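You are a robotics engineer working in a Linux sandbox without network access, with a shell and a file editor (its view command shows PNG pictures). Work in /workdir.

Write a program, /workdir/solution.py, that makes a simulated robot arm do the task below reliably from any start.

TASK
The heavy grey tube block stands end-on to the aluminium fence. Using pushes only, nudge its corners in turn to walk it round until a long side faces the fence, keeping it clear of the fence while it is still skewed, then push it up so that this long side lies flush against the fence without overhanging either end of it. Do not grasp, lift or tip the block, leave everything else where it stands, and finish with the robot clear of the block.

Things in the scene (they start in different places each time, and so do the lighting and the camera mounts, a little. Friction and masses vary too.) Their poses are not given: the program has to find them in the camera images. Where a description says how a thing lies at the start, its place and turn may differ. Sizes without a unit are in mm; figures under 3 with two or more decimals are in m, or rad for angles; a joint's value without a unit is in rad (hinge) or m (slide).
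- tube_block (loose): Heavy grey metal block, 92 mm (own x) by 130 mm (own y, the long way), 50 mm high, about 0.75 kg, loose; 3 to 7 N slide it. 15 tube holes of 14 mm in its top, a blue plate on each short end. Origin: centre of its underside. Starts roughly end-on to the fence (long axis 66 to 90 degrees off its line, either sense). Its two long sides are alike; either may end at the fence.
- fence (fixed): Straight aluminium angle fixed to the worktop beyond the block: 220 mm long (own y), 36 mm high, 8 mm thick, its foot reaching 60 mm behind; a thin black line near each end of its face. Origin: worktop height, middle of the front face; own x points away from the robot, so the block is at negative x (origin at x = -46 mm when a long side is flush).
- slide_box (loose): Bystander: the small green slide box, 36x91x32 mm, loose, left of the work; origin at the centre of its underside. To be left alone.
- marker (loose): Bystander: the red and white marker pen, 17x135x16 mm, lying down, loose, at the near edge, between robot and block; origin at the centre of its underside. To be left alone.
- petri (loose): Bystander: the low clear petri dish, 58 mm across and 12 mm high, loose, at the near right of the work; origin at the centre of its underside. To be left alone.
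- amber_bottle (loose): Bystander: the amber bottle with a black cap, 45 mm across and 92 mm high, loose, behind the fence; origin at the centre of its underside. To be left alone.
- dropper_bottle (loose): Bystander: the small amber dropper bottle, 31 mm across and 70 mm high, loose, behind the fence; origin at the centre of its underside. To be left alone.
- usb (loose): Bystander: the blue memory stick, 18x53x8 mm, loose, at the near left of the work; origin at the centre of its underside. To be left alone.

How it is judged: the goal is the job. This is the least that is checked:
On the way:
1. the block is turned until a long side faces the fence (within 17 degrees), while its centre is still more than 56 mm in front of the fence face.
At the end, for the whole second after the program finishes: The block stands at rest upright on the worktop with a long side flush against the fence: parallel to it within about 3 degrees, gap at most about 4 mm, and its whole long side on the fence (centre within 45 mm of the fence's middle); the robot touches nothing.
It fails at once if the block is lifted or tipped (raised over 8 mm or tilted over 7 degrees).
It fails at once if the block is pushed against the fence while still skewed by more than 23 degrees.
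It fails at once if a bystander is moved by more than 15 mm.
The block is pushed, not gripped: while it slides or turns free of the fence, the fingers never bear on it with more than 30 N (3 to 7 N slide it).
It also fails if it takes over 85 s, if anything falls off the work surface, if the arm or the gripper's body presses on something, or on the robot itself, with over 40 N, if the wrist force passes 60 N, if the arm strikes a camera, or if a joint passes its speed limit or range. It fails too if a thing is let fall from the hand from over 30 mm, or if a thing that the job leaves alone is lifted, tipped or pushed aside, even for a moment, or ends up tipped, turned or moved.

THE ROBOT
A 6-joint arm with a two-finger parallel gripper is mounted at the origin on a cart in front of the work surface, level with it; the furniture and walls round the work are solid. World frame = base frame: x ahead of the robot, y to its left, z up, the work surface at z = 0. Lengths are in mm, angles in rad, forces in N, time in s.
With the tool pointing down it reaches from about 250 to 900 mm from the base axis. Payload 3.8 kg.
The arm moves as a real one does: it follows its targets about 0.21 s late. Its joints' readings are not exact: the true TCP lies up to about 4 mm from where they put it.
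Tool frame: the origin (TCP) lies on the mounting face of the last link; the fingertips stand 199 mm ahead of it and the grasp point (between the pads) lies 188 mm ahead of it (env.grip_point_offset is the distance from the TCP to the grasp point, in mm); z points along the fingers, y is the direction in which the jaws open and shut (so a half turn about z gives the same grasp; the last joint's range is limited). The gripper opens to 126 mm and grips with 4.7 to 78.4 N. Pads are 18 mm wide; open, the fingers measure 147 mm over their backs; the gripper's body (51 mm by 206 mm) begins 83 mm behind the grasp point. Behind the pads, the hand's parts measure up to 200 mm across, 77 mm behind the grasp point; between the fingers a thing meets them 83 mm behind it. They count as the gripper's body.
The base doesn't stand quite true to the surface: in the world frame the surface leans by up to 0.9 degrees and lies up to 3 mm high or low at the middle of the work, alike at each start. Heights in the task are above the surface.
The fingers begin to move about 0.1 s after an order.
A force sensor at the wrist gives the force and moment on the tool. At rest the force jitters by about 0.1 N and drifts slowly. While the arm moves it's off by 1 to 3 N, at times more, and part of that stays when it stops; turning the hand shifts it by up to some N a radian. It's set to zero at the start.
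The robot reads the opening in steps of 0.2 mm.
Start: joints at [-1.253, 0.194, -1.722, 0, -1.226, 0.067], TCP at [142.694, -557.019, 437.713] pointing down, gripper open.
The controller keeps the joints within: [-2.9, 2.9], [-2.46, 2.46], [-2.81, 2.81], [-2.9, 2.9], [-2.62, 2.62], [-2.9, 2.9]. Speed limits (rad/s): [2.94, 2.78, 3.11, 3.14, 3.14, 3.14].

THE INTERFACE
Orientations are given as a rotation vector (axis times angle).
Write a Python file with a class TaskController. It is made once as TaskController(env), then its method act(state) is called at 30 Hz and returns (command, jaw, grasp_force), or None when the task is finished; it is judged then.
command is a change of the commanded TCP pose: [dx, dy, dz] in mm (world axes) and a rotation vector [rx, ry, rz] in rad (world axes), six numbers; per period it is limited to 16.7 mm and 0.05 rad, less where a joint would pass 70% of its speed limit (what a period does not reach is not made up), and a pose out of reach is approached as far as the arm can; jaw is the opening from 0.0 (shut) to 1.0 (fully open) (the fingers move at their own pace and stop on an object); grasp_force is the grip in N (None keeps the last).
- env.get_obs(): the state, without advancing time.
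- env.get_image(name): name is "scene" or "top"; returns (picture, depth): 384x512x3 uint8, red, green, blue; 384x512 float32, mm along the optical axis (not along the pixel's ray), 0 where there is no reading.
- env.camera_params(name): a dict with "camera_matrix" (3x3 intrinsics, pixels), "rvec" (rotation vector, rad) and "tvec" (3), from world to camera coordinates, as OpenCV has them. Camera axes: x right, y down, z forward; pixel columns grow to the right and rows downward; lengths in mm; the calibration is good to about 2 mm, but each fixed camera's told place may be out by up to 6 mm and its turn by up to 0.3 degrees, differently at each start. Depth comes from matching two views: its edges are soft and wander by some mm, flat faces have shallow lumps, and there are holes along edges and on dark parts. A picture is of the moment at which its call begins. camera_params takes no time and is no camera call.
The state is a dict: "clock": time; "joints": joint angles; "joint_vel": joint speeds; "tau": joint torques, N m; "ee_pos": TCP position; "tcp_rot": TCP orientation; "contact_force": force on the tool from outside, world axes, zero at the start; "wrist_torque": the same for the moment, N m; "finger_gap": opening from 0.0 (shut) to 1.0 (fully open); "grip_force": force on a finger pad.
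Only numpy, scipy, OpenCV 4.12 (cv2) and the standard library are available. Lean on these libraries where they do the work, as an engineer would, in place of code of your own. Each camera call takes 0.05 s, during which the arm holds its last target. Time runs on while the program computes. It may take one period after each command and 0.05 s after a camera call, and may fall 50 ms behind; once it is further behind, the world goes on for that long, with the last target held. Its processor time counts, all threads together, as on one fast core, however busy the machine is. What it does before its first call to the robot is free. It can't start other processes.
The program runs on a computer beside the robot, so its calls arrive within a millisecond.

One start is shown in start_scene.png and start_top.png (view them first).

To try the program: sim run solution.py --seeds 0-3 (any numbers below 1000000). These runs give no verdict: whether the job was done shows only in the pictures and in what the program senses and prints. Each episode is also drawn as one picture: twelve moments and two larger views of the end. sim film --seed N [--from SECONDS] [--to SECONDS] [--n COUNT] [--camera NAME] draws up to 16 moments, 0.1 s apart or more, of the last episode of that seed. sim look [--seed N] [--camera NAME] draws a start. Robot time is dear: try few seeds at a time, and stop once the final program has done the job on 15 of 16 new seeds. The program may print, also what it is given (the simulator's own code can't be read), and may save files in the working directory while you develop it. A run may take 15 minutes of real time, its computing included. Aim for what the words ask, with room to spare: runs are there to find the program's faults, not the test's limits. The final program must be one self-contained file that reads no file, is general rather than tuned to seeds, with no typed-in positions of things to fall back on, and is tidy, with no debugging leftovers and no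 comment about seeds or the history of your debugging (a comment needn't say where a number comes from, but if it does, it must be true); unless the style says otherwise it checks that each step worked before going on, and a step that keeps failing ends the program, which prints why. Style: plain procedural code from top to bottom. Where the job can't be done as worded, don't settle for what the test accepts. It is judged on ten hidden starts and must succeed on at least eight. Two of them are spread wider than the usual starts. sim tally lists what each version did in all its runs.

View /workdir/start_scene.png

View /workdir/start_top.png

```bash
cd /workdir; ls -la; sim --help; sim run --help; sim look --help; sim film --help; python3 -V; nproc
```

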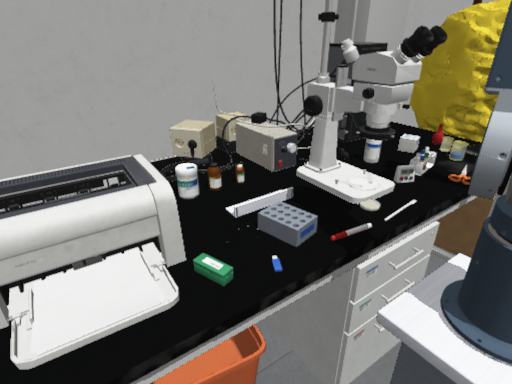

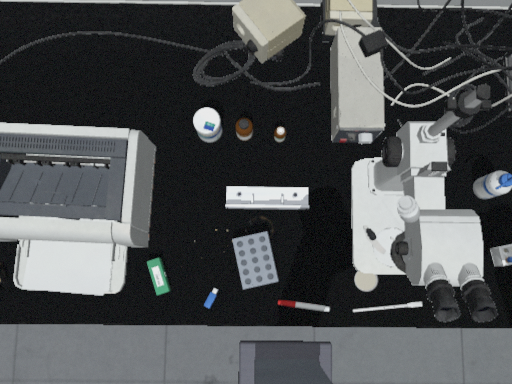

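```text
total 592
drwxr-xr-x  3 agent agent   4096 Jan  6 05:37 .
drwxr-xr-x 23 root  root    4096 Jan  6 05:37 ..
drwxr-xr-x  2 agent agent   4096 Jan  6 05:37 pics
-rw-r--r--  1 agent agent 247906 Jan  1  1970 start_scene.png
-rw-r--r--  1 agent agent 342094 Jan  1  1970 start_top.png
usage: sim [-h] {run,look,film,tally} ...

positional arguments:
  {run,look,film,tally}

options:
  -h, --help            show this help message and exit
usage: sim run [-h] [--seeds SEEDS] [--film] program

positional arguments:
  program

options:
  -h, --help     show this help message and exit
  --seeds SEEDS
  --film
usage: sim look [-h] [--seed SEED] [--camera CAMERA]

options:
  -h, --help       show this help message and exit
  --seed SEED
  --camera CAMERA
usage: sim film [-h] [--seed SEED] [--from START] [--to STOP] [--n N]
                [--camera CAMERA]

options:
  -h, --help       show this help message and exit
  --seed SEED
  --from START
  --to STOP
  --n N
  --camera CAMERA
Python 3.13.15
4
```

```bash
cd /workdir; mkdir -p data; cat > grab.py <<'E'
import numpy as np, pickle, time, os
class TaskController:
    def __init__(s, env):
        s.env=env
        d={'obs':env.get_obs()}
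        for n in ('scene','top'):
            d[n]=[env.get_image(n) for _ in range(3)]
            d[n+'_p']=env.camera_params(n)
        k=len(os.listdir('/workdir/data'))
        pickle.dump(d,open(f'/workdir/data/g{k}.pkl','wb'))
        print(k,d['obs'],d['scene_p'],d['top_p'],env.grip_point_offset,[a for a in dir(env) if a[0]!='_'])
    def act(s,st): return None
E
sim run grab.py --seeds 0-7; ls data pics
```

```text
seed 0: ran (1.6 s)
  peaks (forces smoothed over 0.04 s; joint_speed as a share of its limit): {'wrist_N': 0.1, 'joint_speed': 0.0}
  printed:
    3 {'clock': 0.0, 'joints': array([-1.25281049e+00,  1.94206903e-01, -1.72331274e+00,  7.74053554e-05,
           -1.22569957e+00,  6.71790413e-02]), 'joint_vel': array([ 0.00032077, -0.00010976,  0.01043392, -0.00091148, -0.00099229,
            0.00034639]), 'tau': array([ 1.74304513e-01, -3.42632756e+01,  3.43597294e+01, -8.69251866e-01,
           -1.16199304e-02,  2.52186933e-03]), 'ee_pos': array([ 142.633668  , -556.82061584,  436.86122185]), 'tcp_rot': array([-2.48105245e+00,  1.92558836e+00,  2.05449005e-03]), 'contact_force': array([0., 0., 0.]), 'wrist_torque': array([-3.50165655e-05, -4.92694264e-04,  2.98035884e-04]), 'grip_force': 0.0, 'finger_gap': 1.0004914394419784} {'camera_matrix': array([[323.14041553,   0.        , 255.76766246],
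           [  0.        , 323.14041553, 196.01776844],
           [  0.        ,   0.        ,   1.        ]]), 'rvec': array([ 1.02848541, -2.09327941,  1.26357424]), 'tvec': array([445.18672147, 214.89206743, 572.22056119])} {'camera_matrix': array([[503.12529833,   0.        , 260.72063274],
           [  0.        , 503.12529833, 192.89479321],
           [  0.        ,   0.        ,   1.        ]]), 'rvec': array([ 2.1540268 , -2.14838528,  0.14518402]), 'tvec': array([ 129.63703317,  641.25249238, 1263.88343466])} 187.70000000000002 ['IKError', 'camera_params', 'get_image', 'get_obs', 'grip_point_offset']
seed 1: ran (1.6 s)
  peaks (forces smoothed over 0.04 s; joint_speed as a share of its limit): {'wrist_N': 0.1, 'joint_speed': 0.0}
  printed:
    0 {'clock': 0.0, 'joints': array([-1.25280084e+00,  1.94215745e-01, -1.72332619e+00,  6.78016316e-05,
           -1.22569684e+00,  6.72045613e-02]), 'joint_vel': array([-9.12266983e-05,  1.80668784e-04,  1.05217876e-02, -6.88318361e-04,
            1.54159206e-04,  8.66234336e-04]), 'tau': array([ 1.75647399e-01, -3.42713960e+01,  3.43627944e+01, -8.68332219e-01,
           -4.77688333e-03,  5.81157221e-03]), 'ee_pos': array([ 142.63693509, -556.81714121,  436.85011556]), 'tcp_rot': array([-2.48103759e+00,  1.92560190e+00,  2.08793128e-03]), 'contact_force': array([0., 0., 0.]), 'wrist_torque': array([0.00571061, 0.00380685, 0.00215182]), 'grip_force': 0.0, 'finger_gap': 1.0004914394419784} {'camera_matrix': array([[323.14041553,   0.        , 255.76766246],
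           [  0.        , 323.14041553, 196.01776844],
           [  0.        ,   0.        ,   1.        ]]), 'rvec': array([ 1.08294171, -2.0640361 ,  1.2585502 ]), 'tvec': array([476.92889949, 233.95429652, 558.80071693])} {'camera_matrix': array([[503.12529833,   0.        , 260.72063274],
           [  0.        , 503.12529833, 192.89479321],
           [  0.        ,   0.        ,   1.        ]]), 'rvec': array([ 2.14530011, -2.18655017,  0.12349723]), 'tvec': array([ 125.76281587,  606.61948328, 1275.40200994])} 187.70000000000002 ['IKError', 'camera_params', 'get_image', 'get_obs', 'grip_point_offset']
seed 2: ran (1.6 s)
  peaks (forces smoothed over 0.04 s; joint_speed as a share of its limit): {'wrist_N': 0.1, 'joint_speed': 0.0}
  printed:
    2 {'clock': 0.0, 'joints': array([-1.25278786e+00,  1.94216075e-01, -1.72331999e+00,  7.65056348e-05,
           -1.22570734e+00,  6.72123017e-02]), 'joint_vel': array([-1.65522100e-04, -1.91303907e-04,  1.14094057e-02, -4.48565243e-04,
           -1.34521768e-04, -9.16839984e-05]), 'tau': array([ 1.74326759e-01, -3.42768547e+01,  3.43594874e+01, -8.69375317e-01,
           -1.10580244e-02, -4.41590483e-03]), 'ee_pos': array([ 142.64542656, -556.8152232 ,  436.85249467]), 'tcp_rot': array([-2.48103240e+00,  1.92559331e+00,  2.08677662e-03]), 'contact_force': array([0., 0., 0.]), 'wrist_torque': array([-8.76642916e-05,  8.29626388e-04,  6.25615826e-04]), 'grip_force': 0.0, 'finger_gap': 1.0004914394419784} {'camera_matrix': array([[323.14041553,   0.        , 255.76766246],
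           [  0.        , 323.14041553, 196.01776844],
           [  0.        ,   0.        ,   1.        ]]), 'rvec': array([ 1.07976725, -2.07991049,  1.26378171]), 'tvec': array([441.72712685, 232.67624378, 575.20582589])} {'camera_matrix': array([[503.12529833,   0.        , 260.72063274],
           [  0.        , 503.12529833, 192.89479321],
           [  0.        ,   0.        ,   1.        ]]), 'rvec': array([ 2.1179533 , -2.18213222,  0.13367967]), 'tvec': array([ 137.61293643,  621.62376144, 1291.91750425])} 187.70000000000002 ['IKError', 'camera_params', 'get_image', 'get_obs', 'grip_point_offset']
seed 3: ran (1.6 s)
  peaks (forces smoothed over 0.04 s; joint_speed as a share of its limit): {'wrist_N': 0.1, 'joint_speed': 0.0}
  printed:
    1 {'clock': 0.0, 'joints': array([-1.25279721e+00,  1.94214339e-01, -1.72332963e+00,  7.54091853e-05,
           -1.22568386e+00,  6.71994776e-02]), 'joint_vel': array([-2.63637391e-04,  3.73319460e-04,  1.10957426e-02, -3.29969842e-04,
           -6.13216504e-04,  4.82251890e-05]), 'tau': array([ 1.69143766e-01, -3.42860257e+01,  3.43580923e+01, -8.62427839e-01,
           -8.13580704e-03, -8.43224619e-04]), 'ee_pos': array([ 142.64012305, -556.81676619,  436.84886888]), 'tcp_rot': array([-2.48104365e+00,  1.92559441e+00,  2.06737755e-03]), 'contact_force': array([0., 0., 0.]), 'wrist_torque': array([-0.00449564,  0.00070414,  0.00342714]), 'grip_force': 0.0, 'finger_gap': 1.0004914394419784} {'camera_matrix': array([[323.14041553,   0.        , 255.76766246],
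           [  0.        , 323.14041553, 196.01776844],
           [  0.        ,   0.        ,   1.        ]]), 'rvec': array([ 1.11432066, -2.05721816,  1.27592527]), 'tvec': array([455.74355117, 254.39595283, 569.5543226 ])} {'camera_matrix': array([[503.12529833,   0.        , 260.72063274],
           [  0.        , 503.12529833, 192.89479321],
           [  0.        ,   0.        ,   1.        ]]), 'rvec': array([ 2.1440298 , -2.17174078,  0.12128358]), 'tvec': array([ 126.3769088 ,  621.16839465, 1293.17908782])} 187.70000000000002 ['IKError', 'camera_params', 'get_image', 'get_obs', 'grip_point_offset']
seed 4: ran (1.6 s)
  peaks (forces smoothed over 0.04 s; joint_speed as a share of its limit): {'wrist_N': 0.1, 'joint_speed': 0.0}
  printed:
    5 {'clock': 0.0, 'joints': array([-1.25279857e+00,  1.94216151e-01, -1.72332271e+00,  8.31454653e-05,
           -1.22569483e+00,  6.71988199e-02]), 'joint_vel': array([-4.22703610e-05,  2.16724754e-04,  1.08610819e-02, -9.29458313e-04,
           -7.70501001e-04,  4.88112154e-04]), 'tau': array([ 1.73246794e-01, -3.42816595e+01,  3.43580646e+01, -8.66919570e-01,
           -1.65961364e-02, -3.34389660e-03]), 'ee_pos': array([ 142.6406143 , -556.81728248,  436.85079008]), 'tcp_rot': array([-2.48103309e+00,  1.92559282e+00,  2.06863317e-03]), 'contact_force': array([0., 0., 0.]), 'wrist_torque': array([ 0.00079749, -0.00149158,  0.00697984]), 'grip_force': 0.0, 'finger_gap': 1.0004914394419784} {'camera_matrix': array([[323.14041553,   0.        , 255.76766246],
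           [  0.        , 323.14041553, 196.01776844],
           [  0.        ,   0.        ,   1.        ]]), 'rvec': array([ 1.08471693, -2.09452621,  1.26040527]), 'tvec': array([464.27544393, 241.19094512, 588.6307214 ])} {'camera_matrix': array([[503.12529833,   0.        , 260.72063274],
           [  0.        , 503.12529833, 192.89479321],
           [  0.        ,   0.        ,   1.        ]]), 'rvec': array([ 2.11712344, -2.18713325,  0.15264335]), 'tvec': array([ 130.30164072,  640.24062852, 1255.40394728])} 187.70000000000002 ['IKError', 'camera_params', 'get_image', 'get_obs', 'grip_point_offset']
seed 5: ran (1.6 s)
  peaks (forces smoothed over 0.04 s; joint_speed as a share of its limit): {'wrist_N': 0.1, 'joint_speed': 0.0}
  printed:
    6 {'clock': 0.0, 'joints': array([-1.25279649e+00,  1.94205921e-01, -1.72332522e+00,  6.06958581e-05,
           -1.22569300e+00,  6.71866968e-02]), 'joint_vel': array([ 0.00018473,  0.00070441,  0.01074009, -0.00119527, -0.0003119 ,
            0.00033703]), 'tau': array([ 1.73859330e-01, -3.42930092e+01,  3.43518620e+01, -8.64065352e-01,
           -1.82581960e-02,  2.92786572e-03]), 'ee_pos': array([ 142.63834318, -556.81660904,  436.85658096]), 'tcp_rot': array([-2.48107214e+00,  1.92557976e+00,  2.07472560e-03]), 'contact_force': array([0., 0., 0.]), 'wrist_torque': array([-0.00671734, -0.00236256, -0.00057308]), 'grip_force': 0.0, 'finger_gap': 1.0004914394419784} {'camera_matrix': array([[323.14041553,   0.        , 255.76766246],
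           [  0.        , 323.14041553, 196.01776844],
           [  0.        ,   0.        ,   1.        ]]), 'rvec': array([ 1.05857142, -2.03805035,  1.28735346]), 'tvec': array([480.0501653 , 243.06528863, 562.33449867])} {'camera_matrix': array([[503.12529833,   0.        , 260.72063274],
           [  0.        , 503.12529833, 192.89479321],
           [  0.        ,   0.        ,   1.        ]]), 'rvec': array([ 2.12618602, -2.16869865,  0.15408763]), 'tvec': array([ 128.15032378,  628.03210951, 1284.657848  ])} 187.70000000000002 ['IKError', 'camera_params', 'get_image', 'get_obs', 'grip_point_offset']
seed 6: ran (1.6 s)
  peaks (forces smoothed over 0.04 s; joint_speed as a share of its limit): {'wrist_N': 0.1, 'joint_speed': 0.0}
  printed:
    4 {'clock': 0.0, 'joints': array([-1.25281136e+00,  1.94204336e-01, -1.72332557e+00,  7.12700238e-05,
           -1.22571054e+00,  6.72106364e-02]), 'joint_vel': array([-0.00029923,  0.00058931,  0.01107443, -0.0009765 , -0.00068639,
            0.00053256]), 'tau': array([ 1.71321167e-01, -3.42823131e+01,  3.43590777e+01, -8.61116333e-01,
           -5.13148631e-03,  2.81390769e-03]), 'ee_pos': array([ 142.63049349, -556.8153064 ,  436.856788  ]), 'tcp_rot': array([-2.48101760e+00,  1.92562170e+00,  2.08723872e-03]), 'contact_force': array([0., 0., 0.]), 'wrist_torque': array([ 0.00083084, -0.00449535,  0.00309971]), 'grip_force': 0.0, 'finger_gap': 1.0004914394419784} {'camera_matrix': array([[323.14041553,   0.        , 255.76766246],
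           [  0.        , 323.14041553, 196.01776844],
           [  0.        ,   0.        ,   1.        ]]), 'rvec': array([ 1.04254053, -2.08414462,  1.26294632]), 'tvec': array([481.07262631, 240.71949651, 581.51772925])} {'camera_matrix': array([[503.12529833,   0.        , 260.72063274],
           [  0.        , 503.12529833, 192.89479321],
           [  0.        ,   0.        ,   1.        ]]), 'rvec': array([ 2.17775395, -2.12727087,  0.13194422]), 'tvec': array([  94.31121077,  621.4318006 , 1292.73177175])} 187.70000000000002 ['IKError', 'camera_params', 'get_image', 'get_obs', 'grip_point_offset']
seed 7: ran (1.6 s)
  peaks (forces smoothed over 0.04 s; joint_speed as a share of its limit): {'wrist_N': 0.1, 'joint_speed': 0.0}
  printed:
    7 {'clock': 0.0, 'joints': array([-1.25280782e+00,  1.94216480e-01, -1.72332763e+00,  5.69907139e-05,
           -1.22569475e+00,  6.71898212e-02]), 'joint_vel': array([-2.14731307e-04,  9.81506083e-05,  1.10620214e-02, -6.09868178e-04,
           -1.50883401e-06,  2.01162570e-06]), 'tau': array([ 1.73085996e-01, -3.42753312e+01,  3.43540584e+01, -8.55210609e-01,
           -1.58030345e-02, -8.56713800e-03]), 'ee_pos': array([ 142.63165559, -556.81874152,  436.84954832]), 'tcp_rot': array([-2.48105520e+00,  1.92559286e+00,  2.09694341e-03]), 'contact_force': array([0., 0., 0.]), 'wrist_torque': array([ 0.00529743, -0.00184646, -0.00489114]), 'grip_force': 0.0, 'finger_gap': 1.0004914394419784} {'camera_matrix': array([[323.14041553,   0.        , 255.76766246],
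           [  0.        , 323.14041553, 196.01776844],
           [  0.        ,   0.        ,   1.        ]]), 'rvec': array([ 1.05068588, -2.03730712,  1.29340035]), 'tvec': array([449.4917508 , 238.79139408, 565.79735781])} {'camera_matrix': array([[503.12529833,   0.        , 260.72063274],
           [  0.        , 503.12529833, 192.89479321],
           [  0.        ,   0.        ,   1.        ]]), 'rvec': array([ 2.15634164, -2.18704521,  0.15458413]), 'tvec': array([ 105.0296954 ,  617.80763449, 1269.82435794])} 187.70000000000002 ['IKError', 'camera_params', 'get_image', 'get_obs', 'grip_point_offset']
8 run
data:
g0.pkl
g1.pkl
g2.pkl
g3.pkl
g4.pkl
g5.pkl
g6.pkl
g7.pkl

pics:
```

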